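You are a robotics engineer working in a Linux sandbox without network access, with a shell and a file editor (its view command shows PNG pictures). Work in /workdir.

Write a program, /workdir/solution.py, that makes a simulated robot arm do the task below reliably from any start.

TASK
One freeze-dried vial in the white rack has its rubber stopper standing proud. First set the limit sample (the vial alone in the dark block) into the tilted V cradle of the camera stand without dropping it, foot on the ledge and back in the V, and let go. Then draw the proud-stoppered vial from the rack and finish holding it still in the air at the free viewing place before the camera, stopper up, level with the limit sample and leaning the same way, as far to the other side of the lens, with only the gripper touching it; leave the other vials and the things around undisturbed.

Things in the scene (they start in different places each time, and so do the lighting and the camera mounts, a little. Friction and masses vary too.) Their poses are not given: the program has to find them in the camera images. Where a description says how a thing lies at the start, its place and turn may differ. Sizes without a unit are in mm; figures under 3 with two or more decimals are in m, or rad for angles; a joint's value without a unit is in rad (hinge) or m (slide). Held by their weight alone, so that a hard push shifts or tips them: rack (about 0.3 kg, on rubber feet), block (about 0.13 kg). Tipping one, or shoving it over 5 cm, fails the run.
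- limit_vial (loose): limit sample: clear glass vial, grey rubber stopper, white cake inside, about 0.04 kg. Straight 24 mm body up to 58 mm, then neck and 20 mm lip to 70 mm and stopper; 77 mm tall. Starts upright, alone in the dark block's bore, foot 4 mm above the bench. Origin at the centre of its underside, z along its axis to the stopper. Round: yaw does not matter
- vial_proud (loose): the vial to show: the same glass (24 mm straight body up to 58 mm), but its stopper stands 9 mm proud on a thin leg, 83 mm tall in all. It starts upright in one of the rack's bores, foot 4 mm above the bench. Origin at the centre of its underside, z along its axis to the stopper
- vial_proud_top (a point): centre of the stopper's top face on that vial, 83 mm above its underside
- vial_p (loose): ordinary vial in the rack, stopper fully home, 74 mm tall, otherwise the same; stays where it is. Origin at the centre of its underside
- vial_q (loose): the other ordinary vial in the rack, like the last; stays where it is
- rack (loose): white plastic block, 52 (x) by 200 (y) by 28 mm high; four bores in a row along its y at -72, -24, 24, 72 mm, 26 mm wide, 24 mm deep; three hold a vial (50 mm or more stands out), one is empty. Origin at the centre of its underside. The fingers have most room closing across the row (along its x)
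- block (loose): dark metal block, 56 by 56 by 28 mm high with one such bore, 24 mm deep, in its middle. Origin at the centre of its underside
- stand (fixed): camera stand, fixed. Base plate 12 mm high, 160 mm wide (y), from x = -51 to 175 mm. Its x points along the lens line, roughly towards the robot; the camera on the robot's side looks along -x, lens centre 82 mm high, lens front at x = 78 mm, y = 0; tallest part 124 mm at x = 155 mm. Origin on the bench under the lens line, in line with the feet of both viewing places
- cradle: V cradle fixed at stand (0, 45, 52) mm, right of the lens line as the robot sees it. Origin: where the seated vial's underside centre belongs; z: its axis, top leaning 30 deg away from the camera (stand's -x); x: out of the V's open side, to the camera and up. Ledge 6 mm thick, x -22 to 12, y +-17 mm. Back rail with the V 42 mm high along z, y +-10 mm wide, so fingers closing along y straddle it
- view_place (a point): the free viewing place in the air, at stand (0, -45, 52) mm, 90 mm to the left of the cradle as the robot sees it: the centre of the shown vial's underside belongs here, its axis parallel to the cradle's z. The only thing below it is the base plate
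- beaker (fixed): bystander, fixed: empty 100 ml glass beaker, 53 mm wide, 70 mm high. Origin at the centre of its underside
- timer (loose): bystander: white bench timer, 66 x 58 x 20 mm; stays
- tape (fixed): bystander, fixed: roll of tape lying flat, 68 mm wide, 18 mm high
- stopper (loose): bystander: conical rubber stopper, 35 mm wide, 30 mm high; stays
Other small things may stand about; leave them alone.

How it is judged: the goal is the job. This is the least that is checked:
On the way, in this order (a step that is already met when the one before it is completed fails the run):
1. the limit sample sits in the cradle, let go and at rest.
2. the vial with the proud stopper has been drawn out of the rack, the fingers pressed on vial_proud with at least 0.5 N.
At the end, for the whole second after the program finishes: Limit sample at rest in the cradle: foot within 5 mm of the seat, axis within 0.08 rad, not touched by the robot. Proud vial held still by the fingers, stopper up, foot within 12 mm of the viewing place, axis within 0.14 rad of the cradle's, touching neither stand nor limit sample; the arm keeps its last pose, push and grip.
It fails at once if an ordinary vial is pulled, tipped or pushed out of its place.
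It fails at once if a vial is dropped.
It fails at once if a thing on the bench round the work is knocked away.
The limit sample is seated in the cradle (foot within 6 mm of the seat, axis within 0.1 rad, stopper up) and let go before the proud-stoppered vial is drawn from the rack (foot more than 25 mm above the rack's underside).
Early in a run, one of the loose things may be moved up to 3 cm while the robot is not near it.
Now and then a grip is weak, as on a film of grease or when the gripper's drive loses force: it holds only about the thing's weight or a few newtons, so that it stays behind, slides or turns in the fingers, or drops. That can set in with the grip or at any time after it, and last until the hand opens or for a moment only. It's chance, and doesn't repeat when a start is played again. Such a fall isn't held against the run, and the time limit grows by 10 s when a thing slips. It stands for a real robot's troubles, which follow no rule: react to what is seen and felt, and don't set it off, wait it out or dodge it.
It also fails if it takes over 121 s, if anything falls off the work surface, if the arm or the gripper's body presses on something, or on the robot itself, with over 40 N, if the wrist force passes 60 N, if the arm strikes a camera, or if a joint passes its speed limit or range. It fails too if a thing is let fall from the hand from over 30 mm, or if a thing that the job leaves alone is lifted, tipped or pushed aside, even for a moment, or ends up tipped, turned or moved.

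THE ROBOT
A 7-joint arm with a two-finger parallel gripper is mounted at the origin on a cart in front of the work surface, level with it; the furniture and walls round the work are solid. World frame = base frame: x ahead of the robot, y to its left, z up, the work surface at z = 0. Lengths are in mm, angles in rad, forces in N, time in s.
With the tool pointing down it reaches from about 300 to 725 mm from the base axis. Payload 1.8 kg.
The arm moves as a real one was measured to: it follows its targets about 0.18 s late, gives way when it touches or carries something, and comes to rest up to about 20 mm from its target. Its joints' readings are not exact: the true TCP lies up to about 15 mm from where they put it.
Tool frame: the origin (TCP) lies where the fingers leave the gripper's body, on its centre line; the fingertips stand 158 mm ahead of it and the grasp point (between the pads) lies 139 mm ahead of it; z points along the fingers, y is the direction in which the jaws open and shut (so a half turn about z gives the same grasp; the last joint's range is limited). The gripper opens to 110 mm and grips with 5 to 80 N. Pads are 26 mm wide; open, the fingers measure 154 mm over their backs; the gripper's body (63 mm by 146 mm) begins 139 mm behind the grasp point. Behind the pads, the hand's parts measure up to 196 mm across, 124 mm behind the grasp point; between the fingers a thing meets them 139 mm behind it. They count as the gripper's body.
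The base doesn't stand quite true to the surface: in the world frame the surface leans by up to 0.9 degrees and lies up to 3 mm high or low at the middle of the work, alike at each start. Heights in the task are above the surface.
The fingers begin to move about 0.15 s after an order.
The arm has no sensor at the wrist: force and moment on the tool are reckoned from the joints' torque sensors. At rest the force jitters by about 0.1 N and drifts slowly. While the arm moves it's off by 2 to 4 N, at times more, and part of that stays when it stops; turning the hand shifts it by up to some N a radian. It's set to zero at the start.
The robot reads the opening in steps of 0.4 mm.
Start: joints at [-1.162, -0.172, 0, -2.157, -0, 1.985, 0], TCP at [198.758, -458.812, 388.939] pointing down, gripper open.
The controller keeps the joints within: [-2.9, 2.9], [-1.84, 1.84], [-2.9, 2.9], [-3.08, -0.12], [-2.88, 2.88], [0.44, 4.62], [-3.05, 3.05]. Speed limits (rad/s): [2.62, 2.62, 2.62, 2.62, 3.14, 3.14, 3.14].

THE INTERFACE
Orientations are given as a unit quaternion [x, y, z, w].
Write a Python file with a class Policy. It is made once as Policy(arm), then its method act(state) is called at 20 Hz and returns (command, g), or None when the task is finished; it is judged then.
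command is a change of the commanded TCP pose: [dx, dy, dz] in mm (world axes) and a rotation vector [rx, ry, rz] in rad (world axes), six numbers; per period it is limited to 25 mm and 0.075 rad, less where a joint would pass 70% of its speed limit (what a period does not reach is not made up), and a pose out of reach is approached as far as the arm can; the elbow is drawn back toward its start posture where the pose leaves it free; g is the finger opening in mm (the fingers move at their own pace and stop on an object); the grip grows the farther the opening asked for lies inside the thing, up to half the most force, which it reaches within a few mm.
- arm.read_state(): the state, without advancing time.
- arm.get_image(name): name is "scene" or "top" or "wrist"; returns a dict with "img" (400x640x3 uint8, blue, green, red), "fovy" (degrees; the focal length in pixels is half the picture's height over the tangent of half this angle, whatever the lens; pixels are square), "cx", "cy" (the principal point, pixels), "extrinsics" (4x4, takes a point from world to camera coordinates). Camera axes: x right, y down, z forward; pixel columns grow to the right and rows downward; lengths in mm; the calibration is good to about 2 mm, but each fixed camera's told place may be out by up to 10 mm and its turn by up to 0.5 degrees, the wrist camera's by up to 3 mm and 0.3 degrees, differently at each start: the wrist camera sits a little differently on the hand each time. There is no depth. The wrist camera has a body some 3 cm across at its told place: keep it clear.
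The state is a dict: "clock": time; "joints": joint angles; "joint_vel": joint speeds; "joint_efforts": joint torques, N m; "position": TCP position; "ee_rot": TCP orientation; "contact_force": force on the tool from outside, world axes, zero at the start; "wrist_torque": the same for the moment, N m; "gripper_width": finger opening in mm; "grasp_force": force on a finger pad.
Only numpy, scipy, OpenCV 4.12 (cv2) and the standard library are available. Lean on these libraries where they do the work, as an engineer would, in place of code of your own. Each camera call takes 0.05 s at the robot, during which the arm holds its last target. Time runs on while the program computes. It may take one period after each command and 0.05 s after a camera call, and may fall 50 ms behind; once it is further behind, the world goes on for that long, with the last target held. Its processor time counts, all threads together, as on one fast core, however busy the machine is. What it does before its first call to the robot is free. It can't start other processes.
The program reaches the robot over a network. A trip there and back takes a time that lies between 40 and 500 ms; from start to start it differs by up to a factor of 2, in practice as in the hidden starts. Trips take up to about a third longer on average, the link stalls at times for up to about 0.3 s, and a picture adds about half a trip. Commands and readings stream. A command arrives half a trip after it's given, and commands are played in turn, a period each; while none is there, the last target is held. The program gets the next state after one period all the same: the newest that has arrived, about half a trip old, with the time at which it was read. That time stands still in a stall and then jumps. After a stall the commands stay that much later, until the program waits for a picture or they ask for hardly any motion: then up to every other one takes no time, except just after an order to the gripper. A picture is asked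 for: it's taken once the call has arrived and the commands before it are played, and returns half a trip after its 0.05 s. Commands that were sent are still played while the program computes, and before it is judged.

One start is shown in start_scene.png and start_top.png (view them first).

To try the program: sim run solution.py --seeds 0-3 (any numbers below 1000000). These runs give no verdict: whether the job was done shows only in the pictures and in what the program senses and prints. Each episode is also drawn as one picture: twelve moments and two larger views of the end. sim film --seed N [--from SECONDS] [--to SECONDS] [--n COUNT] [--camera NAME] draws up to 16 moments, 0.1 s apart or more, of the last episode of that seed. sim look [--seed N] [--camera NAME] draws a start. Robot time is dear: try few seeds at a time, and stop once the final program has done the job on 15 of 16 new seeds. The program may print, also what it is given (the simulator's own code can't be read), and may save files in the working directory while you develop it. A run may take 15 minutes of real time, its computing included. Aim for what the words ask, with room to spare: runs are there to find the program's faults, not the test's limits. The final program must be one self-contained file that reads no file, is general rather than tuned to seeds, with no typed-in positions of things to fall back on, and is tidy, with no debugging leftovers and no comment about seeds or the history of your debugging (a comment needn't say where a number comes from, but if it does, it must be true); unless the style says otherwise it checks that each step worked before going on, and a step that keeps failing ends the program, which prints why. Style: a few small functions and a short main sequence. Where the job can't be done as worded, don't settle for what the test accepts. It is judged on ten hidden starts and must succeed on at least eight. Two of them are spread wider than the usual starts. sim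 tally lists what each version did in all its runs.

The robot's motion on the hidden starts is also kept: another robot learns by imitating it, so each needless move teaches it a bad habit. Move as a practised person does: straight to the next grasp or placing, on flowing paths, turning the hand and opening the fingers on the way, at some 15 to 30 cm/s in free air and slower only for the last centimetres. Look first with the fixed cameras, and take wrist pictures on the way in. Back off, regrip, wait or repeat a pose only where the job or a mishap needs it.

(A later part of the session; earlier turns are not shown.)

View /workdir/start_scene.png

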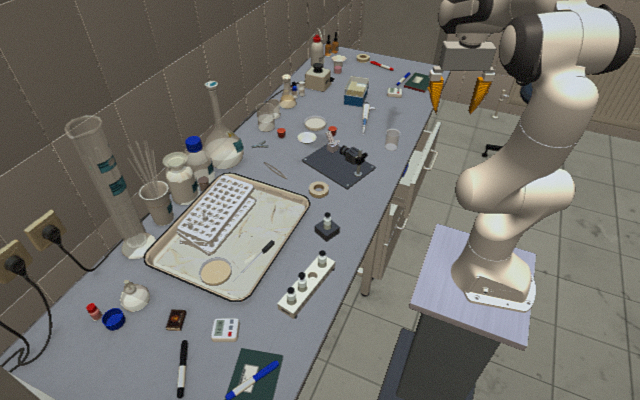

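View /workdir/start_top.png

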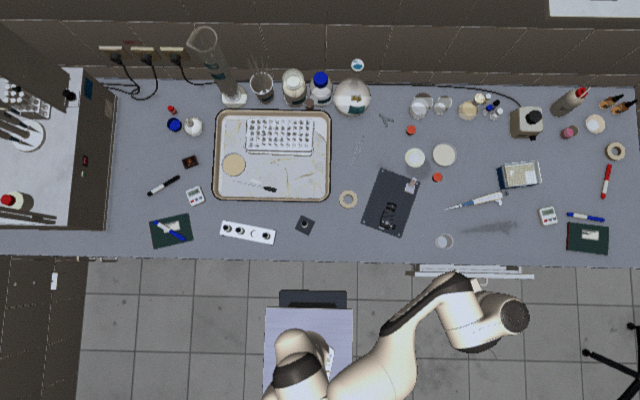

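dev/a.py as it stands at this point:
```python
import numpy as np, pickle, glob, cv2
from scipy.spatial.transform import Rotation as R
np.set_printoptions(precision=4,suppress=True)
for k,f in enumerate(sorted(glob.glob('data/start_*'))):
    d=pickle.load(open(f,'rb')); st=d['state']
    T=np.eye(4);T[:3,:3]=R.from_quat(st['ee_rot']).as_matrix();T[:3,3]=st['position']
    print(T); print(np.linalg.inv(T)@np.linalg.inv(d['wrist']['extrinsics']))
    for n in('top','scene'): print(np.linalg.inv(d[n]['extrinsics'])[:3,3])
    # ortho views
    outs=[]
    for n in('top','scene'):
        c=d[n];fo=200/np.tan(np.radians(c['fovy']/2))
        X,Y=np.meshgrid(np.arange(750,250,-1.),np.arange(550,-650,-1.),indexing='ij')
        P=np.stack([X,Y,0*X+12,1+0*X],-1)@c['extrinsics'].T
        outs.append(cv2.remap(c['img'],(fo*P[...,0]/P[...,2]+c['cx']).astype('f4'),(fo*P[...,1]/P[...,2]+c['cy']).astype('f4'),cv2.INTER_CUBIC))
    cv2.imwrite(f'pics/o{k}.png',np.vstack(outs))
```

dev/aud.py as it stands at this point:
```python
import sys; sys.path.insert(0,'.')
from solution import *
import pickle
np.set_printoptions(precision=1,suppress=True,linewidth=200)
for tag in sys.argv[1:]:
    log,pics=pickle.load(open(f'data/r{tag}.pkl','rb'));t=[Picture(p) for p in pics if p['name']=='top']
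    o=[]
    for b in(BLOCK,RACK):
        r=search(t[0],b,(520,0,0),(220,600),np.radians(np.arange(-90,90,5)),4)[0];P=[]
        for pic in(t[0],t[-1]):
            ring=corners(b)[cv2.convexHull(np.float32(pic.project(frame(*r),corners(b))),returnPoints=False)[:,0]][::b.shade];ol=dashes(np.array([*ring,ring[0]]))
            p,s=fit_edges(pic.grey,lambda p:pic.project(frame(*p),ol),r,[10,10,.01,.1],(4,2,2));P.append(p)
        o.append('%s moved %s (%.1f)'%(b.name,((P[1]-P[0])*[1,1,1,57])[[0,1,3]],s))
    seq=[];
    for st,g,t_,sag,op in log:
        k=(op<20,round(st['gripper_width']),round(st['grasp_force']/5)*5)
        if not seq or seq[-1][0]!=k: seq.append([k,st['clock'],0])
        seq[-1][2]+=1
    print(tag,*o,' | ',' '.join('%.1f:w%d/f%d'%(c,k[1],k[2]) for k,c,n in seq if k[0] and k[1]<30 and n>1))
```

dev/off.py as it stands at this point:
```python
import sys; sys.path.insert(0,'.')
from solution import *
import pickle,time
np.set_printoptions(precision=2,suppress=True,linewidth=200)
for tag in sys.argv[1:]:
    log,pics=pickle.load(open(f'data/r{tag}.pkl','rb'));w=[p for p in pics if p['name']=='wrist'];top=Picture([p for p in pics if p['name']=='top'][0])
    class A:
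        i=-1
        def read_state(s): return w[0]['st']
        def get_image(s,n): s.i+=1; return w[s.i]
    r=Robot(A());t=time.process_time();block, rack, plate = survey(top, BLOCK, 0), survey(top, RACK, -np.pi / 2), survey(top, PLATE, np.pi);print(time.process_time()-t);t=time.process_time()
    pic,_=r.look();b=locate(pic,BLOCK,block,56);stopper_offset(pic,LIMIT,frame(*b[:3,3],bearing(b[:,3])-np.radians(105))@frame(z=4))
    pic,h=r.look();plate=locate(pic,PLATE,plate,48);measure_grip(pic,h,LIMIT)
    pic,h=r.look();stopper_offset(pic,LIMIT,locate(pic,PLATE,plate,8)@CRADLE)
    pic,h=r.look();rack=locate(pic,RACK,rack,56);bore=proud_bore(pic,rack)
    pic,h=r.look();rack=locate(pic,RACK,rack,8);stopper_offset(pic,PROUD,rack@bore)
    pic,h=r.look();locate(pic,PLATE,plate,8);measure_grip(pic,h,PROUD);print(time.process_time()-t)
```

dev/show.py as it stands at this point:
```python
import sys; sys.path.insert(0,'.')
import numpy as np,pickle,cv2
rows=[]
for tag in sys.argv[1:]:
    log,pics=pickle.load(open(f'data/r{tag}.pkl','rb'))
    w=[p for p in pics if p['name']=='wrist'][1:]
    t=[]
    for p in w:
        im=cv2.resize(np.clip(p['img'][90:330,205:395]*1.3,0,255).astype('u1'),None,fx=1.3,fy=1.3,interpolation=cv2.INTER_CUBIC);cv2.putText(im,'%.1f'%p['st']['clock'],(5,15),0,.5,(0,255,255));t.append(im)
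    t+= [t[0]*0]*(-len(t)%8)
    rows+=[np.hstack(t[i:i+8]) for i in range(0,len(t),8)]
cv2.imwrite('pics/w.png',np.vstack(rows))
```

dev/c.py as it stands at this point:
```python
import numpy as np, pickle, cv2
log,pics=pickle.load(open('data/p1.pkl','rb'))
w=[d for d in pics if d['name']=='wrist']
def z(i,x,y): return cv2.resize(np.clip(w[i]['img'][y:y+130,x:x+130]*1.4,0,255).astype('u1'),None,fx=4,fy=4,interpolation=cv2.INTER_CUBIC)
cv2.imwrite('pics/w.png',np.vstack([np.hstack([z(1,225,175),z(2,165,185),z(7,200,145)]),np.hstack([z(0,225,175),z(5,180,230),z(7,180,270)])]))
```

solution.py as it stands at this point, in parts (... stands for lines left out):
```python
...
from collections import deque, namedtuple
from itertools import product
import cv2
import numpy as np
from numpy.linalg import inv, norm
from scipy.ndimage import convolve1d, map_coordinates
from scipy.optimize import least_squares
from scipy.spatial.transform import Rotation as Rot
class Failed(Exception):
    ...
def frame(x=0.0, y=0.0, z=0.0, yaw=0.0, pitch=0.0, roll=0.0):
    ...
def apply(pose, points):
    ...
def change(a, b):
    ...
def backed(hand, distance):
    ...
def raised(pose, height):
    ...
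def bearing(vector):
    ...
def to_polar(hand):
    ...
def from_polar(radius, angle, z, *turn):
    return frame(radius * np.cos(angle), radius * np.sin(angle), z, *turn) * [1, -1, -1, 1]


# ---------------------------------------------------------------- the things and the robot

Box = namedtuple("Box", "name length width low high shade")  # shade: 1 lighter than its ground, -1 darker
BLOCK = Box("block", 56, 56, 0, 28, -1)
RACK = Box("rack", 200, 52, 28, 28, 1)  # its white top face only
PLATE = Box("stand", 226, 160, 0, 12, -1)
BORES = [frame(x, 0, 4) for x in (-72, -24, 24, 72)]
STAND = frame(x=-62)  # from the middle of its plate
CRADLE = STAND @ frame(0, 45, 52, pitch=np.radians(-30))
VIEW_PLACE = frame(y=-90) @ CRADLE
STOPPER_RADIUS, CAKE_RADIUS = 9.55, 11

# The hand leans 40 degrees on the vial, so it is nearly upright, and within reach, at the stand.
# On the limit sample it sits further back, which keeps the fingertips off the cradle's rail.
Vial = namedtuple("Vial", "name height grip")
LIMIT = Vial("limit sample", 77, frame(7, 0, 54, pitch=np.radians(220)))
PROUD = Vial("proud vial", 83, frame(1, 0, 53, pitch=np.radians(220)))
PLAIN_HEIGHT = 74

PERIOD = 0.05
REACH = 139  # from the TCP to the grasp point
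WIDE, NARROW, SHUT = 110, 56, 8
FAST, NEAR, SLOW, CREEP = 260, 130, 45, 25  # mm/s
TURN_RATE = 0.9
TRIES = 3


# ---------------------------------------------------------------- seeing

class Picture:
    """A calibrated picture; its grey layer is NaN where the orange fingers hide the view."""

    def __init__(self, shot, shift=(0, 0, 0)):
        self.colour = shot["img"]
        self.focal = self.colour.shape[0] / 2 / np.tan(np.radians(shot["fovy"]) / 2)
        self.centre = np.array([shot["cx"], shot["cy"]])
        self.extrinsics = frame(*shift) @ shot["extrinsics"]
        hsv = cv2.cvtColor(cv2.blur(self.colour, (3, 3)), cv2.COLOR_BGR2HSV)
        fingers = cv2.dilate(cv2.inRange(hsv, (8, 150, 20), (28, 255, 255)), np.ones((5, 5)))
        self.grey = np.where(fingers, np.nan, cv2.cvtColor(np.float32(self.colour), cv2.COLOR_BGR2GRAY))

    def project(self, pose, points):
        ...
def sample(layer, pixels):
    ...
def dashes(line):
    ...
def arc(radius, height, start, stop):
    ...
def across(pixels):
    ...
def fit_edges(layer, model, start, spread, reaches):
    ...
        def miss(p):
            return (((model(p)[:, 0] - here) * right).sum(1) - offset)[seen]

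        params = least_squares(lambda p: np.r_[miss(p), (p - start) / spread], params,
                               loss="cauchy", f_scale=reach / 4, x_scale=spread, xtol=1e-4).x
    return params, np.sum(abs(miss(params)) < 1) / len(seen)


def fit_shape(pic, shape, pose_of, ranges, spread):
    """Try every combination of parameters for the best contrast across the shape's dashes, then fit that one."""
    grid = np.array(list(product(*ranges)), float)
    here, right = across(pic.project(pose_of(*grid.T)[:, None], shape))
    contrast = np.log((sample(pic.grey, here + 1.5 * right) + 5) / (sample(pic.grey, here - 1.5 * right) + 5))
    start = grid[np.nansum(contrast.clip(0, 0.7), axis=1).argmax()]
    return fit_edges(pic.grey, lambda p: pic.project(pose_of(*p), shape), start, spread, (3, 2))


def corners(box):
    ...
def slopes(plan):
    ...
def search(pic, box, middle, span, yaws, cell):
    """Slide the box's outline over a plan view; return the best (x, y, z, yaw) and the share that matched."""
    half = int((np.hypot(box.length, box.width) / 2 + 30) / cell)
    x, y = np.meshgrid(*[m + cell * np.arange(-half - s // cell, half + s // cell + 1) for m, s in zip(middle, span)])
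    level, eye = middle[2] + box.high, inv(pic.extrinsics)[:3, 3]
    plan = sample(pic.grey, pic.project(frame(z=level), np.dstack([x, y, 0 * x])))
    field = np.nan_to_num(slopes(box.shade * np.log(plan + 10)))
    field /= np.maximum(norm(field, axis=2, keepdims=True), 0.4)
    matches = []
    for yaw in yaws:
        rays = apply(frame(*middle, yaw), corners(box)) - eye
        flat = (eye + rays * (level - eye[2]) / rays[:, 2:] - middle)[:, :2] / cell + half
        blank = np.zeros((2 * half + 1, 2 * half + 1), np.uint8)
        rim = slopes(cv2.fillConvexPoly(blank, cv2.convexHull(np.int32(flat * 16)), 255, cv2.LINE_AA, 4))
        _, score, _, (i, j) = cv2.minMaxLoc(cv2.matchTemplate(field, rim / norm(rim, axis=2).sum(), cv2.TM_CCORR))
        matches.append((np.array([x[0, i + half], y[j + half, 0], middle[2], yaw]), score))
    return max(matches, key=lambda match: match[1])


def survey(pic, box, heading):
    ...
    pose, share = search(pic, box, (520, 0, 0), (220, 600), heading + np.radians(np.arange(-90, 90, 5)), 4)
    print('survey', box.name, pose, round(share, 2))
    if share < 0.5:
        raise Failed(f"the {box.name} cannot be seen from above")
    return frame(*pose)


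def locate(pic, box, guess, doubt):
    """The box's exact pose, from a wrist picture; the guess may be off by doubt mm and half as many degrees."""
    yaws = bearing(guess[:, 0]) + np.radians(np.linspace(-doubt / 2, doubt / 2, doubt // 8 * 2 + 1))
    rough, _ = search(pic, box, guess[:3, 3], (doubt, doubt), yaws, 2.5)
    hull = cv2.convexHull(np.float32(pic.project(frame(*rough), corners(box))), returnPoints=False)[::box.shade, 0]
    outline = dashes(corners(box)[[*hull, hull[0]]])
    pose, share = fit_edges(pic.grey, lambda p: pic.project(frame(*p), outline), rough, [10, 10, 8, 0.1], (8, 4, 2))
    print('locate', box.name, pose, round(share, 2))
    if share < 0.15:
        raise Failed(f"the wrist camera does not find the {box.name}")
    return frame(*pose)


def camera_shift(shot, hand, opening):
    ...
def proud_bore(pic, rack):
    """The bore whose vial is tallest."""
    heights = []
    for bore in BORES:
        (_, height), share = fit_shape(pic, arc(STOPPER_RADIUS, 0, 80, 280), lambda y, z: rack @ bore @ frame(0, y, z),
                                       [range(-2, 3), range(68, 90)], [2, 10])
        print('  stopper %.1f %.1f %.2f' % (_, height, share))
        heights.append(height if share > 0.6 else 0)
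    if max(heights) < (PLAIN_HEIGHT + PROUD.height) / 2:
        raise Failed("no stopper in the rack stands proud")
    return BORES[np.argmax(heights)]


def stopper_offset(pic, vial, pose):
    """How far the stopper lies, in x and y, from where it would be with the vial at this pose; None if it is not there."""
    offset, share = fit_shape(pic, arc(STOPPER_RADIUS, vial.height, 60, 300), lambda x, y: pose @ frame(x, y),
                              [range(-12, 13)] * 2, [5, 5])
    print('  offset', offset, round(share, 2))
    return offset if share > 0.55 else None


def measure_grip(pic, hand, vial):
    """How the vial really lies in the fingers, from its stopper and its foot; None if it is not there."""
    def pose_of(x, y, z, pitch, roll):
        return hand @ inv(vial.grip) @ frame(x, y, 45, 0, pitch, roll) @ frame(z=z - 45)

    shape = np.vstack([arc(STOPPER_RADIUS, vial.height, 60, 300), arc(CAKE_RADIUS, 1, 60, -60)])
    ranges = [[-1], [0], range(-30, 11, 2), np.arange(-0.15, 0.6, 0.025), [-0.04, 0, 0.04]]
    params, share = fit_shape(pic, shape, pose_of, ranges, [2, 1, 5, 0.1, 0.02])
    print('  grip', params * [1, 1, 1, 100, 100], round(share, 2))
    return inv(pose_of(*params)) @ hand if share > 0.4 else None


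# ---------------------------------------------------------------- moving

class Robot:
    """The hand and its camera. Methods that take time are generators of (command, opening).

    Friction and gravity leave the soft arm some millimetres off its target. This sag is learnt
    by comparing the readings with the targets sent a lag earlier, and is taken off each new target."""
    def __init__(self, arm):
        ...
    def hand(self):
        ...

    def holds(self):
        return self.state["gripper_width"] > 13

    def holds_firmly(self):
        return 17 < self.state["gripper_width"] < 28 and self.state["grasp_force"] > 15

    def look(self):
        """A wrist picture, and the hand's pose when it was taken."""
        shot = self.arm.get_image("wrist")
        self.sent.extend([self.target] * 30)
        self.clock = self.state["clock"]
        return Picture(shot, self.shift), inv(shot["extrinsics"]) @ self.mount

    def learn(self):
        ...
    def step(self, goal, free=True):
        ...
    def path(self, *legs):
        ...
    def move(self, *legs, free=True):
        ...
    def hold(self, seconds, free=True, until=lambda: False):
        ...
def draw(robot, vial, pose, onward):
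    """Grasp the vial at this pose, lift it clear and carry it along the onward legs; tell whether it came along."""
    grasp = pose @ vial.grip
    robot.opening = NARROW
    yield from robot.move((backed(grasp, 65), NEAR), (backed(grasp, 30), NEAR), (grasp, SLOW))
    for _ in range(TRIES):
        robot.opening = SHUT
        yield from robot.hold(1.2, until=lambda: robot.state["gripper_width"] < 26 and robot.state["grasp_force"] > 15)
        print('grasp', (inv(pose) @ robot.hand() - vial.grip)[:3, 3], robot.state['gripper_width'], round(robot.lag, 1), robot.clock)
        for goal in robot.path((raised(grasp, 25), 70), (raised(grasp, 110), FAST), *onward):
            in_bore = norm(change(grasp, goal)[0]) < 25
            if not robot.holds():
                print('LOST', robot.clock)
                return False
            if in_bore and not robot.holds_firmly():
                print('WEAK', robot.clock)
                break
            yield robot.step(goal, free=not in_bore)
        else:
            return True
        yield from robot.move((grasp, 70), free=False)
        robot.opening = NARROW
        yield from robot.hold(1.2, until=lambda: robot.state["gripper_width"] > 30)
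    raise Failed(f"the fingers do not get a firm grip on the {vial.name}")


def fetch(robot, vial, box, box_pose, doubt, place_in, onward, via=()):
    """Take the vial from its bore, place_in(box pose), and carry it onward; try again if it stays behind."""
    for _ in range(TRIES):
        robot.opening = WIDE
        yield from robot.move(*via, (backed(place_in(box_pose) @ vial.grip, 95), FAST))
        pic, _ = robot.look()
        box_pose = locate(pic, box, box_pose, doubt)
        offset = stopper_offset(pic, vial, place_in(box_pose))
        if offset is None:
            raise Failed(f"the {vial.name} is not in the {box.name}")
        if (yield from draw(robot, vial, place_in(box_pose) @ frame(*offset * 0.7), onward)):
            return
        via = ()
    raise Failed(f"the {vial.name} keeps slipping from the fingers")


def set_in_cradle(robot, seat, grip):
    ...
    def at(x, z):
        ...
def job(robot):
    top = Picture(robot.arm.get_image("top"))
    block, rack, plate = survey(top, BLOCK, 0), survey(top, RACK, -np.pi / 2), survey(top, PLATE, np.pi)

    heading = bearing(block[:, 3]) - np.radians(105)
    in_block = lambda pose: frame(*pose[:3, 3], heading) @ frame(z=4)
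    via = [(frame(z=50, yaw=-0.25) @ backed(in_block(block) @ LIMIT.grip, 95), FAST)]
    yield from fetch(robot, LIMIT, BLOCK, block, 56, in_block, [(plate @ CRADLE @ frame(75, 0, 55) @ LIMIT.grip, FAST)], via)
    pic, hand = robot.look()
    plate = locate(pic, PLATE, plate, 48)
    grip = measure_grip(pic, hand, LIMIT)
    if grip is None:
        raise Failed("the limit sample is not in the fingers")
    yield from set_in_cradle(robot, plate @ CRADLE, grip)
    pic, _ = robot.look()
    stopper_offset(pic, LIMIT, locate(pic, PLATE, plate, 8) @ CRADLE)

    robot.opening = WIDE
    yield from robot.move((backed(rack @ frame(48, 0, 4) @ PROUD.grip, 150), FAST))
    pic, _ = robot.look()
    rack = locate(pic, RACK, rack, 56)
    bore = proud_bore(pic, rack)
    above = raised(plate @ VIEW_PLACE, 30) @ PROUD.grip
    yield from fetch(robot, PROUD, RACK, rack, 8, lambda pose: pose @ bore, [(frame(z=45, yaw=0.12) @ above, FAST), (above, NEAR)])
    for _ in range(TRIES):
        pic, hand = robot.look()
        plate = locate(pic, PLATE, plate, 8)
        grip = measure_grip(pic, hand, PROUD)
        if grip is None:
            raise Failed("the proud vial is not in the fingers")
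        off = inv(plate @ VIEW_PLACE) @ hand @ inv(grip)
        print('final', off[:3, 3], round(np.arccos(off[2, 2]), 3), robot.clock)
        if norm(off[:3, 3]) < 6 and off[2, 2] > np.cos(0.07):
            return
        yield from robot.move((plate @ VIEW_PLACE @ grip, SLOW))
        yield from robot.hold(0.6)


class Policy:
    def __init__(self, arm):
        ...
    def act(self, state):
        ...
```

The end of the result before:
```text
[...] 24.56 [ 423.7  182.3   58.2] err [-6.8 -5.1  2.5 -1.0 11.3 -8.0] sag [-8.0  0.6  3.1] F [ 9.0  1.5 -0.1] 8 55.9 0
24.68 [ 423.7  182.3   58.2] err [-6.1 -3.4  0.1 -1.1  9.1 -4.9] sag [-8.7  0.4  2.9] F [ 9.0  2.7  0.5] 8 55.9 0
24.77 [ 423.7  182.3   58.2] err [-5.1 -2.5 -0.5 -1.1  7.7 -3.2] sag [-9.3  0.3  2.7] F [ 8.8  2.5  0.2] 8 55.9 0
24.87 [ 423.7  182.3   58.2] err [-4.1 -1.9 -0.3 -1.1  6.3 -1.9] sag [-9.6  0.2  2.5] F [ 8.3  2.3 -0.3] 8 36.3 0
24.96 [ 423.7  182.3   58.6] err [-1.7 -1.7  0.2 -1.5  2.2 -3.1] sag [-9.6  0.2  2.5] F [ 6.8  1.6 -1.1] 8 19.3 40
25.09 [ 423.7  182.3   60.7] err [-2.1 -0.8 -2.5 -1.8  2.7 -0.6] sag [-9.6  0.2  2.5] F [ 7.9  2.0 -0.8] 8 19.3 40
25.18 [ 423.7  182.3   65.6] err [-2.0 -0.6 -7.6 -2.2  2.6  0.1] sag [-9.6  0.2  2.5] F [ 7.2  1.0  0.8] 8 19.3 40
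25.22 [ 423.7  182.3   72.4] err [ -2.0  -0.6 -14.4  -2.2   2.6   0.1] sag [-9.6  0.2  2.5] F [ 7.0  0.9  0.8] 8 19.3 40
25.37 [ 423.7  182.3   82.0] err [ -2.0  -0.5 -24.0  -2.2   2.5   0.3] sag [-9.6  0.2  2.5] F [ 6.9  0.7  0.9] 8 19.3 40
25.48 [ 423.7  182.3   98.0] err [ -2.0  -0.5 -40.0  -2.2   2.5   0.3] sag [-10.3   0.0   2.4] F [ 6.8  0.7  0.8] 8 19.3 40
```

```bash
cd /workdir; python3 - <<'E'
s=open('solution.py').read()
def rep(a,b):
    global s
    assert s.count(a)==1,(a,s.count(a)); s=s.replace(a,b)
rep('''"""A calibrated picture; its grey layer is NaN where the orange fingers hide the view."""''','''"""A calibrated picture in grey; its scene layer is NaN where the orange fingers hide the view."""''')
rep('''        self.grey = np.where(fingers, np.nan, cv2.cvtColor(np.float32(self.colour), cv2.COLOR_BGR2GRAY))
''','''        self.grey = cv2.cvtColor(np.float32(self.colour), cv2.COLOR_BGR2GRAY)
        self.scene = np.where(fingers, np.nan, self.grey)
''')
rep("plan = sample(pic.grey,","plan = sample(pic.scene,")
rep('''def fit_shape(pic, shape, pose_of, ranges, spread):
    """Try every combination of parameters for the best contrast across the shape's dashes, then fit that one."""
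''','''def fit_vial(pic, shape, pose_of, ranges, spread):
    """Fit a shape whose first 24 dashes are a stopper's rim, starting from the best combination of the ranges.

    Returns the parameters of pose_of, or None unless the shape shows there, with a black stopper."""
''')
rep('''    return fit_edges(pic.grey, lambda p: pic.project(pose_of(*p), shape), start, spread, (3, 2))
''','''    params, share = fit_edges(pic.grey, lambda p: pic.project(pose_of(*p), shape), start, spread, (2, 2, 2))
    rim = pic.project(pose_of(*params), shape[:24, 0])
    shade = sample(pic.grey, (rim + rim.mean(0)) / 2).mean() / np.median(pic.grey)
    print('  fit', params * ([1, 1, 1, 100, 100][:len(params)]), round(share, 2), round(shade, 2))
    return params if share > 0.5 and shade < 0.45 else None
''')
rep('''def locate(pic, box, guess, doubt):
    """The box's exact pose, from a wrist picture; the guess may be off by doubt mm and half as many degrees."""
    yaws = bearing(guess[:, 0]) + np.radians(np.linspace(-doubt / 2, doubt / 2, doubt // 8 * 2 + 1))
    rough, _ = search(pic, box, guess[:3, 3], (doubt, doubt), yaws, 2.5)
''','''def locate(pic, box, guess, doubt=0):
    """The box's exact pose, from a wrist picture; it is first sought within doubt mm of the guess."""
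    rough = np.r_[guess[:3, 3], bearing(guess[:, 0])]
    if doubt:
        rough, _ = search(pic, box, rough[:3], (doubt, doubt), rough[3] + np.radians(np.arange(-24, 25, 4)), 2.5)
''')
rep("pose, share = fit_edges(pic.grey, lambda p: pic.project(frame(*p), outline)","pose, share = fit_edges(pic.scene, lambda p: pic.project(frame(*p), outline)")
a=s.index("    heights = []");b=s.index("    if max(heights)")
s=s[:a]+'''    fits = [fit_vial(pic, arc(STOPPER_RADIUS, 0, 80, 280), lambda y, z: rack @ bore @ frame(0, y, z),
                     [range(-2, 3), range(68, 90)], [2, 10]) for bore in BORES]
    heights = [0 if fit is None else fit[1] for fit in fits]
'''+s[b:]
a=s.index("    offset, share = fit_shape");b=s.index("def measure_grip")
s=s[:a]+'''    return fit_vial(pic, arc(STOPPER_RADIUS, vial.height, 60, 300), lambda x, y: pose @ frame(x, y),
                    [range(-12, 13)] * 2, [5, 5])


'''+s[b:]
rep("arc(STOPPER_RADIUS, vial.height, 60, 300), arc(CAKE_RADIUS, 1, 60, -60)","arc(STOPPER_RADIUS, vial.height, 55, 305), arc(CAKE_RADIUS, 1, 50, -50)")
rep("[[-1], [0], range(-30, 11, 2), np.arange(-0.15, 0.6, 0.025), [-0.04, 0, 0.04]]","[[-3], [0], range(-30, 11, 2), np.arange(-0.15, 0.6, 0.025), [-0.04, 0, 0.04]]")
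a=s.index("    params, share = fit_shape(pic, shape");b=s.index("# ---------------------------------------------------------------- moving")
s=s[:a]+'''    params = fit_vial(pic, shape, pose_of, ranges, [2, 1, 5, 0.1, 0.02])
    return None if params is None else inv(pose_of(*params)) @ hand


'''+s[b:]
rep('''    def look(self):''','''    def within(self, *bounds):
        """Whether the hand is within these distances of its goal, along its own axes."""
        return all(abs((inv(self.goal) @ self.hand())[:3, 3]) < bounds)

    def look(self):''')
rep('''(grasp, SLOW))
''','''(grasp, SLOW))
    yield from robot.hold(1.5, until=lambda: robot.within(5, 2.5, 12))
''')
rep('''            yield robot.step(goal, free=not in_bore)
''','''            if in_bore:
                robot.sag[0, :2] *= 0.75  # the sag of the way down would drag the bore sideways on the way up
            yield robot.step(goal, free=not in_bore)
''')
rep("offset * 0.7","offset")
s=s.replace("locate(pic, PLATE, plate, 8)","locate(pic, PLATE, plate)").replace("RACK, rack, 8,","RACK, rack, 0,")
rep("yield from robot.hold(0.6)","yield from robot.hold(2.5, until=lambda: robot.within(2.5, 2.5, 2.5))")
open('solution.py','w').write(s)
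s=open('dev/off.py').read().replace("plate,8)","plate)").replace("rack,8)","rack)").replace("    pic,h=r.look();locate(pic,PLATE,plate);measure_grip(pic,h,PROUD);print(time.process_time()-t)","    while r.arm.i<len(w)-1: pic,h=r.look();locate(pic,PLATE,plate);measure_grip(pic,h,PROUD)").replace("print(time.process_time()-t)","print('---',tag)")
open('dev/off.py','w').write(s)
E
python3 dev/off.py 979751 035884 011707 002090 019417 976816 953748 | grep -v -E "survey|stand|block"
```

```text
--- 979751
  fit [-0.3   0.44] 1.0 0.28
  fit [-1.83  0.11  2.55  0.42 -3.8 ] 0.92 0.21
  fit [-1.54 -1.18] 1.0 0.23
locate rack [460.39 229.17  -2.77  -1.31] 0.99
  fit [ 0.17 82.5 ] 1.0 0.35
  fit [ 0.14 74.  ] 1.0 0.37
  fit [ 0.24 85.52] 0.29 0.86
  fit [ 0.16 74.28] 1.0 0.31
locate rack [462.43 230.47   1.23  -1.31] 0.7
  fit [0.14 0.04] 1.0 0.33
  fit [-5.14 -0.03 -0.7   0.57 -2.9 ] 0.85 0.22
--- 035884
  fit [-0.07  0.49] 1.0 0.14
  fit [-0.74 -0.11  0.74 -1.15 -1.02] 0.94 0.13
  fit [ 0.43 -0.78] 1.0 0.12
locate rack [432.38 163.64  -0.44  -1.73] 0.97
  fit [ 0.27 72.22] 1.0 0.14
  fit [ 0.34 81.7 ] 0.83 0.14
  fit [ 3.17 99.76] 0.62 0.98
  fit [ 0.32 73.07] 1.0 0.14
locate rack [433.74 165.59   0.34  -1.73] 0.97
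  fit [0.47 0.19] 1.0 0.14
  fit [-2.64  0.78 10.38  3.19  3.77] 0.69 0.12
--- 011707
  fit [-0.31  0.68] 1.0 0.18
  fit [-0.49 -0.03  2.5  -1.27 -0.91] 0.88 0.17
  fit [-0.04 -1.31] 1.0 0.17
locate rack [438.24  74.61  -4.1   -1.55] 0.98
  fit [ 0.53 72.72] 1.0 0.18
  fit [ 0.65 73.3 ] 0.79 0.18
  fit [ 2.06 96.14] 0.33 0.98
  fit [ 0.69 83.12] 1.0 0.18
locate rack [438.4   75.41  -4.37  -1.55] 0.96
  fit [-0.13  0.64] 1.0 0.18
  fit [-3.13  0.19  2.75 -0.31  2.6 ] 0.75 0.16
--- 002090
  fit [-0.48  0.45] 0.88 0.23
  fit [-0.21 -0.16  2.53 -0.99 -1.72] 0.92 0.2
  fit [ 0.78 -0.01] 1.0 0.22
locate rack [415.8  111.02  -2.47  -1.64] 0.97
  fit [ 0.32 81.67] 1.0 0.23
  fit [ 0.2  73.49] 0.88 0.27
  fit [-0.03 99.24] 0.62 0.95
  fit [ 0.28 73.73] 1.0 0.3
locate rack [418.54 111.81   1.21  -1.64] 0.66
  fit [0.41 0.18] 1.0 0.26
  fit [-4.27  0.31  3.17  0.73  4.38] 0.79 0.22
  fit [-4.39  0.26  2.8   0.63  4.19] 0.88 0.21
  fit [-4.35  0.28  2.88  0.69  4.25] 0.88 0.22
--- 019417
  fit [-0.01  0.82] 1.0 0.14
  fit [-1.21  0.01  1.88 -1.2  -0.58] 0.96 0.14
  fit [0.72 0.62] 1.0 0.14
locate rack [462.47 145.17  -1.78  -1.73] 0.97
  fit [ 0.31 72.4 ] 1.0 0.13
  fit [ 0.41 81.9 ] 0.79 0.14
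  fit [ 1.62 96.79] 0.62 1.0
  fit [ 0.29 73.15] 1.0 0.13
locate rack [463.61 145.72   0.71  -1.73] 0.84
  fit [-0.04  0.28] 1.0 0.13
  fit [-1.94  0.09 -1.4  -0.52 -0.61] 0.94 0.14
  fit [-1.81  0.06 -1.12 -0.48 -0.6 ] 0.94 0.14
--- 976816
  fit [-0.04  0.71] 1.0 0.16
  fit [ 0.72 -0.1   4.82 -0.67 -0.45] 0.83 0.16
  fit [ 0.32 -0.07] 0.96 0.16
locate rack [447.9  150.51  -2.69  -1.65] 1.0
  fit [ 0.24 72.73] 1.0 0.15
  fit [ 0.28 82.42] 0.79 0.15
  fit [ 1.37 98.21] 0.5 0.98
  fit [ 0.33 73.74] 1.0 0.15
locate rack [449.79 151.8   -0.21  -1.65] 0.97
  fit [0.41 0.27] 1.0 0.15
  fit [-5.28  0.11  3.3   0.69  3.86] 0.79 0.16
  fit [-5.47  0.08  2.96  0.86  3.78] 0.94 0.16
--- 953748
  fit [-0.16  0.22] 1.0 0.13
  fit [-2.95 -0.33  0.09 -0.32 -1.1 ] 0.92 0.14
  fit [-0.31 -1.31] 1.0 0.14
locate rack [412.26 273.68   0.54  -1.64] 0.98
  fit [ 0.02 72.4 ] 0.79 0.13
  fit [ 0.03 73.02] 0.83 0.14
  fit [ 1.93 95.99] 0.67 1.03
  fit [ 0.01 82.38] 1.0 0.14
locate rack [412.68 274.99   1.69  -1.64] 0.96
  fit [ 0.3  -0.12] 1.0 0.13
```

```bash
cd /workdir; python3 - <<'E'
s=open('solution.py').read()
def rep(a,b):
    global s
    assert s.count(a)==1,(a,s.count(a)); s=s.replace(a,b)
rep('''        raise Failed(f"the wrist camera does not find the {box.name}")
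''','''        raise Failed(f"the wrist camera does not find the {box.name}")
    cv2.polylines(pic.grey, [np.int32(pic.project(frame(*pose), corners(box)[hull]).round())], True, np.nan, 2)
''')
rep('''it is first sought within doubt mm of the guess."""''','''it is first sought within doubt mm of the guess.

    Its outline is then blanked out of the grey layer, so that a stopper's rim is not mistaken for it."""''')
rep("shade = sample(pic.grey, (rim + rim.mean(0)) / 2).mean() / np.median(pic.grey)","shade = np.nanmean(sample(pic.grey, (rim + rim.mean(0)) / 2)) / np.nanmedian(pic.grey)")
rep("share > 0.5 and shade < 0.45","share > 0.4 and shade < 0.55")
open('solution.py','w').write(s)
E
python3 dev/off.py 979751 035884 011707 002090 019417 976816 953748 | grep -v -E "survey|locate" | paste -sd' ' | sed 's/---/\n/g; s/ fit//g; s/  */ /g'
```

```text

 979751 [-0.31 0.4 ] 0.79 0.28 [-1.83 0.11 2.55 0.42 -3.8 ] 0.92 0.21 [-1.54 -1.18] 1.0 0.23 [ 0.17 82.5 ] 1.0 0.35 [ 0.14 74. ] 1.0 0.37 [ 0.24 85.52] 0.29 0.87 [ 0.16 74.28] 1.0 0.31 [0.1 0.02] 0.83 0.34 [-5.12 -0.03 -0.66 0.58 -2.91] 0.85 0.22 
 035884 [-0.09 0.53] 0.75 0.14 [-0.74 -0.11 0.74 -1.15 -1.02] 0.94 0.13 [ 0.43 -0.78] 1.0 0.12 [ 0.27 72.22] 1.0 0.14 [ 0.34 81.7 ] 0.83 0.14 [ 3.17 99.76] 0.62 0.98 [ 0.32 73.07] 1.0 0.14 [0.47 0.19] 1.0 0.14 [-5.87 0.24 0.88 0.84 3.33] 0.79 0.12 
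 011707 [-0.33 0.67] 0.79 0.18 [-0.49 -0.03 2.5 -1.27 -0.91] 0.88 0.17 [-0.04 -1.31] 1.0 0.17 [ 0.53 72.72] 1.0 0.18 [ 0.65 73.3 ] 0.79 0.18 [ 2.06 96.14] 0.33 0.98 [ 0.69 83.12] 1.0 0.18 [-0.13 0.64] 1.0 0.18 [-3.09 0.19 2.77 -0.24 2.6 ] 0.75 0.16 
 002090 [-0.37 0.54] 0.54 0.23 [-0.21 -0.16 2.53 -0.99 -1.72] 0.92 0.2 [ 0.78 -0.01] 1.0 0.22 [ 0.32 81.67] 1.0 0.23 [ 0.2 73.49] 0.88 0.27 [-0.03 99.24] 0.62 0.95 [ 0.28 73.73] 1.0 0.3 [0.38 0.16] 0.83 0.26 [-4.37 0.27 2.63 0.87 4.35] 0.75 0.22 [-4.39 0.26 2.8 0.63 4.19] 0.88 0.21 [-4.35 0.32 2.92 0.65 4.21] 0.77 0.22 
 019417 [-0.02 0.8 ] 0.75 0.14 [-1.21 0.01 1.88 -1.2 -0.58] 0.96 0.14 [0.72 0.62] 1.0 0.14 [ 0.31 72.4 ] 1.0 0.13 [ 0.41 81.9 ] 0.79 0.14 [ 1.62 96.79] 0.62 1.0 [ 0.29 73.15] 1.0 0.13 [-0.04 0.28] 1.0 0.13 [-1.94 0.09 -1.4 -0.52 -0.61] 0.94 0.14 [-1.76 0.07 -1.05 -0.41 -0.61] 0.92 0.14 
 976816 [-0.04 0.69] 0.79 0.16 [ 0.72 -0.1 4.82 -0.67 -0.45] 0.83 0.16 [ 0.33 -0.07] 0.96 0.16 [ 0.24 72.73] 1.0 0.15 [ 0.28 82.42] 0.79 0.15 [ 1.37 98.21] 0.5 0.98 [ 0.33 73.74] 1.0 0.15 [0.41 0.27] 1.0 0.15 [-5.28 0.11 3.04 0.86 3.83] 0.71 0.16 [-5.47 0.08 2.96 0.86 3.78] 0.94 0.16 
 953748 [-0.17 0.2 ] 0.83 0.13 [-2.95 -0.33 0.09 -0.32 -1.1 ] 0.92 0.14 [-0.31 -1.31] 1.0 0.14 [ 0.02 72.4 ] 0.79 0.13 [ 0.03 73.02] 0.83 0.14 [ 1.93 95.99] 0.67 1.03 [ 0.01 82.38] 1.0 0.14 [ 0.3 -0.12] 1.0 0.13
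```

```bash
cd /workdir; sed -i 's/share > 0.4 and shade/share > 0.35 and shade/' solution.py; cat > dev/run.sh <<'E'
cd /workdir; cat solution.py dev/tail.py > dev/rec.py; sim run dev/rec.py --seeds $1 > dev/last.txt; cat dev/last.txt >> dev/all.txt
grep -v -E "survey|drawn|locate|printed" dev/last.txt | sed 's/  peaks.*limit)://; s/of it while.*//' | awk '/^ *fit/{printf "%s;", $0; next}{print}' | sed 's/  */ /g'
python3 dev/aud.py $(grep TAG dev/last.txt | awk '{print $2}')
E
bash dev/run.sh 7-14
```

```text
seed 7: ran (32.88 s, 0.66 s 
 {'wrist_N': 5.03, 'joint_speed': 0.39}
 fit [-0.18 0.21] 0.83 0.13; grasp [-0.03 0.7 1.04] 20.790000000000003 12.8 8.1333
 fit [-2.29 -0.16 -0.19 -1.23 -0.27] 0.92 0.14; seat [2.93 0.29 2.28] [-0.1 -0.11 -0.34] 15.3917
 fit [0.61 0.65] 0.96 0.14; fit [-0.1 72.3] 0.83 0.13; fit [-0.02 73.14] 0.83 0.14; fit [ 1.75 96.19] 0.67 1.03; fit [-0.03 82.51] 1.0 0.14; fit [ 0.43 -0.06] 1.0 0.13; grasp [-0.03 1.17 -0.16] 20.790000000000003 12.2 24.0917
 fit [-2.7 -0.13 1.5 -0.32 -0.9 ] 0.94 0.14; final [16.51 -0.18 20.88] 0.004 28.1
 fit [-2.65 -0.21 1.87 -0.05 -1.08] 0.92 0.14; final [-0.24 0.41 1.32] 0.005 30.1417
 TAG 953748
seed 8: ran (7.02 s, 0.33 s 
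 {'wrist_N': 1.93, 'joint_speed': 0.35}
 fit [-0.13 0.9 ] 0.29 0.15; Stopped: the limit sample is not in the block
 TAG 006894
seed 9: ran (33.96 s, 0.63 s 
 {'wrist_N': 6.65, 'joint_speed': 0.45}
 fit [-0.12 0.58] 0.83 0.33; grasp [ 0.07 0.5 -0.06] 20.790000000000003 12.4 7.7917
 fit [-0.98 -0.03 1.65 -1.14 -0.69] 1.0 0.27; seat [4.12 1.17 2.61] [-0.15 -0.01 0.13] 14.3917
 fit [1.77 2.05] 1.0 0.3; fit [ 0.44 81.97] 1.0 0.35; fit [ 0.5 73.7] 0.92 0.39; fit [ 1.86 83.17] 0.33 0.74; fit [ 0.48 73.79] 1.0 0.43; fit [0.34 0.36] 0.92 0.37; grasp [ 0.56 -0.5 -0.36] 20.790000000000003 13.4 24.9833
 fit [-2.83 0.08 2.36 0.7 0.94] 1.0 0.3; final [14.67 -2.34 25.55] 0.023 28.975
 fit [-2.89 0.08 2.3 0.58 1.06] 0.98 0.3; final [0.05 0.11 1.72] 0.002 31.2167
 TAG 025834
seed 10: ran (8.2 s, 0.63 s 
 {'wrist_N': 1.8, 'joint_speed': 0.32}
 fit [0.05 0.54] 0.29 0.15; Stopped: the limit sample is not in the block
 TAG 010056
seed 11: ran (31.85 s, 1.05 s 
 {'wrist_N': 9.6, 'joint_speed': 0.51}
 fit [-0.05 0.35] 0.79 0.16; grasp [0.87 2.66 0.68] 21.168000000000003 12.5 7.8583
 fit [-0.73 -0.1 3.36 -1.25 -3.71] 1.0 0.15; seat [ 4.7 -0.1 3.65] [-0.27 0.14 -0.13] 14.8167
 fit [1.47 0.67] 1.0 0.15; fit [ 0.13 72.38] 1.0 0.16; fit [-0.02 72.94] 0.88 0.16; fit [-0.75 96.68] 0.67 1.04; fit [ 0.2 82.12] 1.0 0.16; fit [0.48 0.14] 1.0 0.16; grasp [-0.58 -0.44 1.99] 20.790000000000003 12.5 23.4417
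 fit [-2.25 0.1 -0.6 -0.49 0.23] 1.0 0.15; final [14.64 3.02 19.41] 0.017 27.3417
 fit [-2.25 0.04 -0.58 -0.47 0.09] 0.96 0.15; final [-1.45 1.24 0.44] 0.005 29.2833
 TAG 980039
seed 12: ran (33.22 s, 0.84 s 
 {'wrist_N': 6.51, 'joint_speed': 0.39}
 fit [0. 0.77] 0.79 0.12; grasp [0.64 0.44 2.59] 20.790000000000003 13.1 8.0167
 fit [-2.95 0.01 -1.17 0.77 -1. ] 0.79 0.13; seat [ 1.29 -0.25 2.04] [-0.16 -0.36 -0.09] 15.125
 fit [-0.49 -0.62] 1.0 0.13; fit [ 0.2 82.14] 1.0 0.12; fit [ 0.28 73.48] 0.88 0.12; fit [ 1.88 82.87] 0.29 0.58; fit [ 0.27 73.22] 1.0 0.12; fit [0.86 0. ] 0.88 0.13; grasp [-1.51 0.23 0.38] 20.790000000000003 11.4 24.0667
 fit [-1.71 0.05 -1.43 0.95 -0.23] 0.83 0.13; final [18.49 0.07 20.59] 0.01 28.675
 fit [-1.56 -0. -0.68 1.51 -0.41] 0.9 0.13; final [-0.28 0.65 1.34] 0.005 30.6083
 TAG 997122
seed 13: ran (38.15 s, 1.07 s 
 {'wrist_N': 8.02, 'joint_speed': 0.47}
 fit [0.23 0.64] 0.38 0.24; grasp [-3.26 -0.2 -2.88] 21.168000000000003 12.4 8.525
 fit [ 1.18 -0.08 4.61 1.16 -0.37] 0.88 0.21; seat [3.92 0.1 2.65] [-0.43 0.34 -0.12] 15.9083
 fit [0.88 0.18] 1.0 0.23; fit [ 0.05 82.02] 1.0 0.27; fit [ 0.27 73.48] 0.96 0.3; fit [ 3.53 99.44] 0.58 1.14; fit [ 0.11 72.85] 1.0 0.33; fit [ 0.78 -0.02] 0.83 0.29; grasp [-1.68 0.46 -0.33] 21.546000000000003 14.9 26.3
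 WEAK 26.5667
 grasp [-0.83 1.19 -0.68] 19.656 14.9 28.6167
 fit [-2.42 -0.05 0.61 1.25 -1.07] 0.83 0.22; final [16.1 4.38 24.35] 0.018 32.8667
 fit [-2.31 -0.06 1.02 1.4 -0.98] 0.83 0.22; final [-0.1 -1.52 4.59] 0.011 35.2833
 TAG 018093
seed 14: ran (8.82 s, 0.73 s 
 {'wrist_N': 1.88, 'joint_speed': 0.35}
 fit [0.03 0.8 ] 0.33 0.3; Stopped: the limit sample is not in the block
 TAG 008750
8 run
953748 block moved [ 3.   0.6 -0.4] (1.0) rack moved [ 0.6 -0.6  0.2] (1.0)  |  8.2:w21/f40 24.2:w21/f40
006894 block moved [0.  0.  0.4] (1.0) rack moved [ 0. -0.  0.] (1.0)  |  
025834 block moved [ 4.8 -0.6  0.9] (0.7) rack moved [ 1.1  0.8 -0.5] (1.0)  |  7.9:w21/f40 25.0:w21/f40
010056 block moved [ 0.1 -0.   0.3] (1.0) rack moved [ 0. -0. -0.] (1.0)  |  
980039 block moved [2.9 0.3 0.4] (1.0) rack moved [ 0.3 -0.6  0.2] (1.0)  |  7.9:w21/f40 23.5:w21/f40
997122 block moved [ 4.4  0.9 -0.7] (1.0) rack moved [ 2.6 -0.5 -1.4] (1.0)  |  8.1:w21/f40 24.1:w21/f40
018093 block moved [ 2.8 -2.  -0.5] (1.0) rack moved [ 0.8 -0.4 -0.4] (1.0)  |  8.6:w21/f40 26.4:w21/f40 26.7:w23/f0 28.7:w19/f40
008750 block moved [ 0.  -0.1  0.1] (1.0) rack moved [ 0. -0. -0.] (1.0)  |
```

```bash
cd /workdir; python3 - <<'E'
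s=open('solution.py').read()
def rep(a,b):
    global s
    assert s.count(a)==1,(a,s.count(a)); s=s.replace(a,b)
rep('''    cv2.polylines(pic.grey, [np.int32(pic.project(frame(*pose), corners(box)[hull]).round())], True, np.nan, 2)
''','')
rep('''it is first sought within doubt mm of the guess.

    Its outline is then blanked out of the grey layer, so that a stopper's rim is not mistaken for it."""''','''it is first sought within doubt mm of the guess."""''')
rep("def measure_grip(pic, hand, vial):","def measure_grip(pic, hand, vial, plate):")
rep('''    shape = np.vstack([arc(STOPPER''','''    plate_edge = cv2.convexHull(np.int32(pic.project(plate, corners(PLATE)).round()))
    cv2.polylines(pic.grey, [plate_edge], True, np.nan, 2)  # or it may pass for the stopper's rim
    shape = np.vstack([arc(STOPPER''')
s=s.replace("hand, LIMIT)","hand, LIMIT, plate)").replace("hand, PROUD)","hand, PROUD, plate)").replace("share > 0.35 and","share > 0.45 and")
open('solution.py','w').write(s)
E
cat > dev/seat.py <<'E'
import sys,io,contextlib; sys.path.insert(0,'.')
from solution import *
import pickle
np.set_printoptions(precision=2,suppress=True,linewidth=200)
out=[]
for tag in sys.argv[1:]:
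  with contextlib.redirect_stdout(io.StringIO()):
    log,pics=pickle.load(open(f'data/r{tag}.pkl','rb'));w=[p for p in pics if p['name']=='wrist'];top=Picture([p for p in pics if p['name']=='top'][0])
    class A:
        def read_state(s): return w[0]['st']
        def get_image(s,n): return w[0]
    r=Robot(A());plate=survey(top,PLATE,np.pi)
    k=[p for p in w if abs(p['st']['gripper_width']-56)<2]
    if not k: continue
    pic=Picture(k[-1],r.shift);seat=locate(pic,PLATE,plate,48)@CRADLE
    # register to the ledge's own side edges
    led=np.vstack([dashes(np.array(l,float)) for l in([(12,-17,0),(-12,-17,0)],[(-12,17,0),(12,17,0)])])
    l,_=fit_edges(pic.grey,lambda p:pic.project(seat@frame(0,p[0]),led),[0],[3],(3,2))
    o=stopper_offset(pic,LIMIT,seat)
    f,sh=fit_edges(pic.grey,lambda p:pic.project(seat@frame(*p),arc(11,1,-70,70)),(0,0),[5,5],(4,3,2))
  print(tag,'ledge y',l,'stopper',o,'foot',f,round(sh,2),'tilt',(o-f)/76)
  c=pic.project(seat,np.array([[0,0,35.]]))[0].astype(int)-[40,55]
  im=cv2.resize(pic.colour[c[1]:c[1]+110,c[0]:c[0]+80],None,fx=4,fy=4,interpolation=cv2.INTER_CUBIC)
  for u in pic.project(seat,np.vstack([arc(9.55,77,0,360),arc(11,1,-90,90),led])[:,0]): cv2.circle(im,tuple(np.round((u-c)*4+1.5).astype(int)),1,(0,0,255))
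  cv2.putText(im,tag,(5,15),0,.5,(0,255,255));out.append(im)
out+=[out[0]*0]*(-len(out)%6)
cv2.imwrite('pics/w.png',np.vstack([np.hstack(out[i:i+6]) for i in range(0,len(out),6)]))
E
python3 dev/seat.py 979751 035884 011707 002090 019417 976816 953748 025834 980039 997122 018093 014934
```

View /workdir/pics/w.png

```text
979751 ledge y [-0.6] stopper [-1.54 -1.18] foot [ 0.97 -0.16] 0.79 tilt [-0.03 -0.01]
035884 ledge y [-0.98] stopper [ 0.39 -0.79] foot [0.53 1.82] 0.54 tilt [-0.   -0.03]
011707 ledge y [-0.56] stopper [-0.04 -1.38] foot [ 0.3  -0.68] 0.96 tilt [-0.   -0.01]
002090 ledge y [-0.78] stopper [ 0.78 -0.  ] foot [1.17 0.86] 1.0 tilt [-0.01 -0.01]
019417 ledge y [-0.66] stopper [0.67 0.6 ] foot [0.64 2.22] 0.71 tilt [ 0.   -0.02]
976816 ledge y [-0.7] stopper [ 0.31 -0.07] foot [0.84 0.86] 1.0 tilt [-0.01 -0.01]
953748 ledge y [-0.88] stopper [0.62 0.66] foot [1.95 1.51] 0.67 tilt [-0.02 -0.01]
025834 ledge y [-0.82] stopper [1.78 2.05] foot [1.24 2.45] 0.62 tilt [ 0.01 -0.01]
980039 ledge y [-1.03] stopper [1.53 0.67] foot [1.16 2.24] 1.0 tilt [ 0.   -0.02]
997122 ledge y [-0.74] stopper [-0.5  -0.66] foot [0.58 0.11] 1.0 tilt [-0.01 -0.01]
018093 ledge y [-0.65] stopper [0.88 0.18] foot [1.49 1.73] 0.75 tilt [-0.01 -0.02]
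014934 ledge y [-0.51] stopper [-0.96 -1.87] foot [0.56 0.59] 0.92 tilt [-0.02 -0.03]
```

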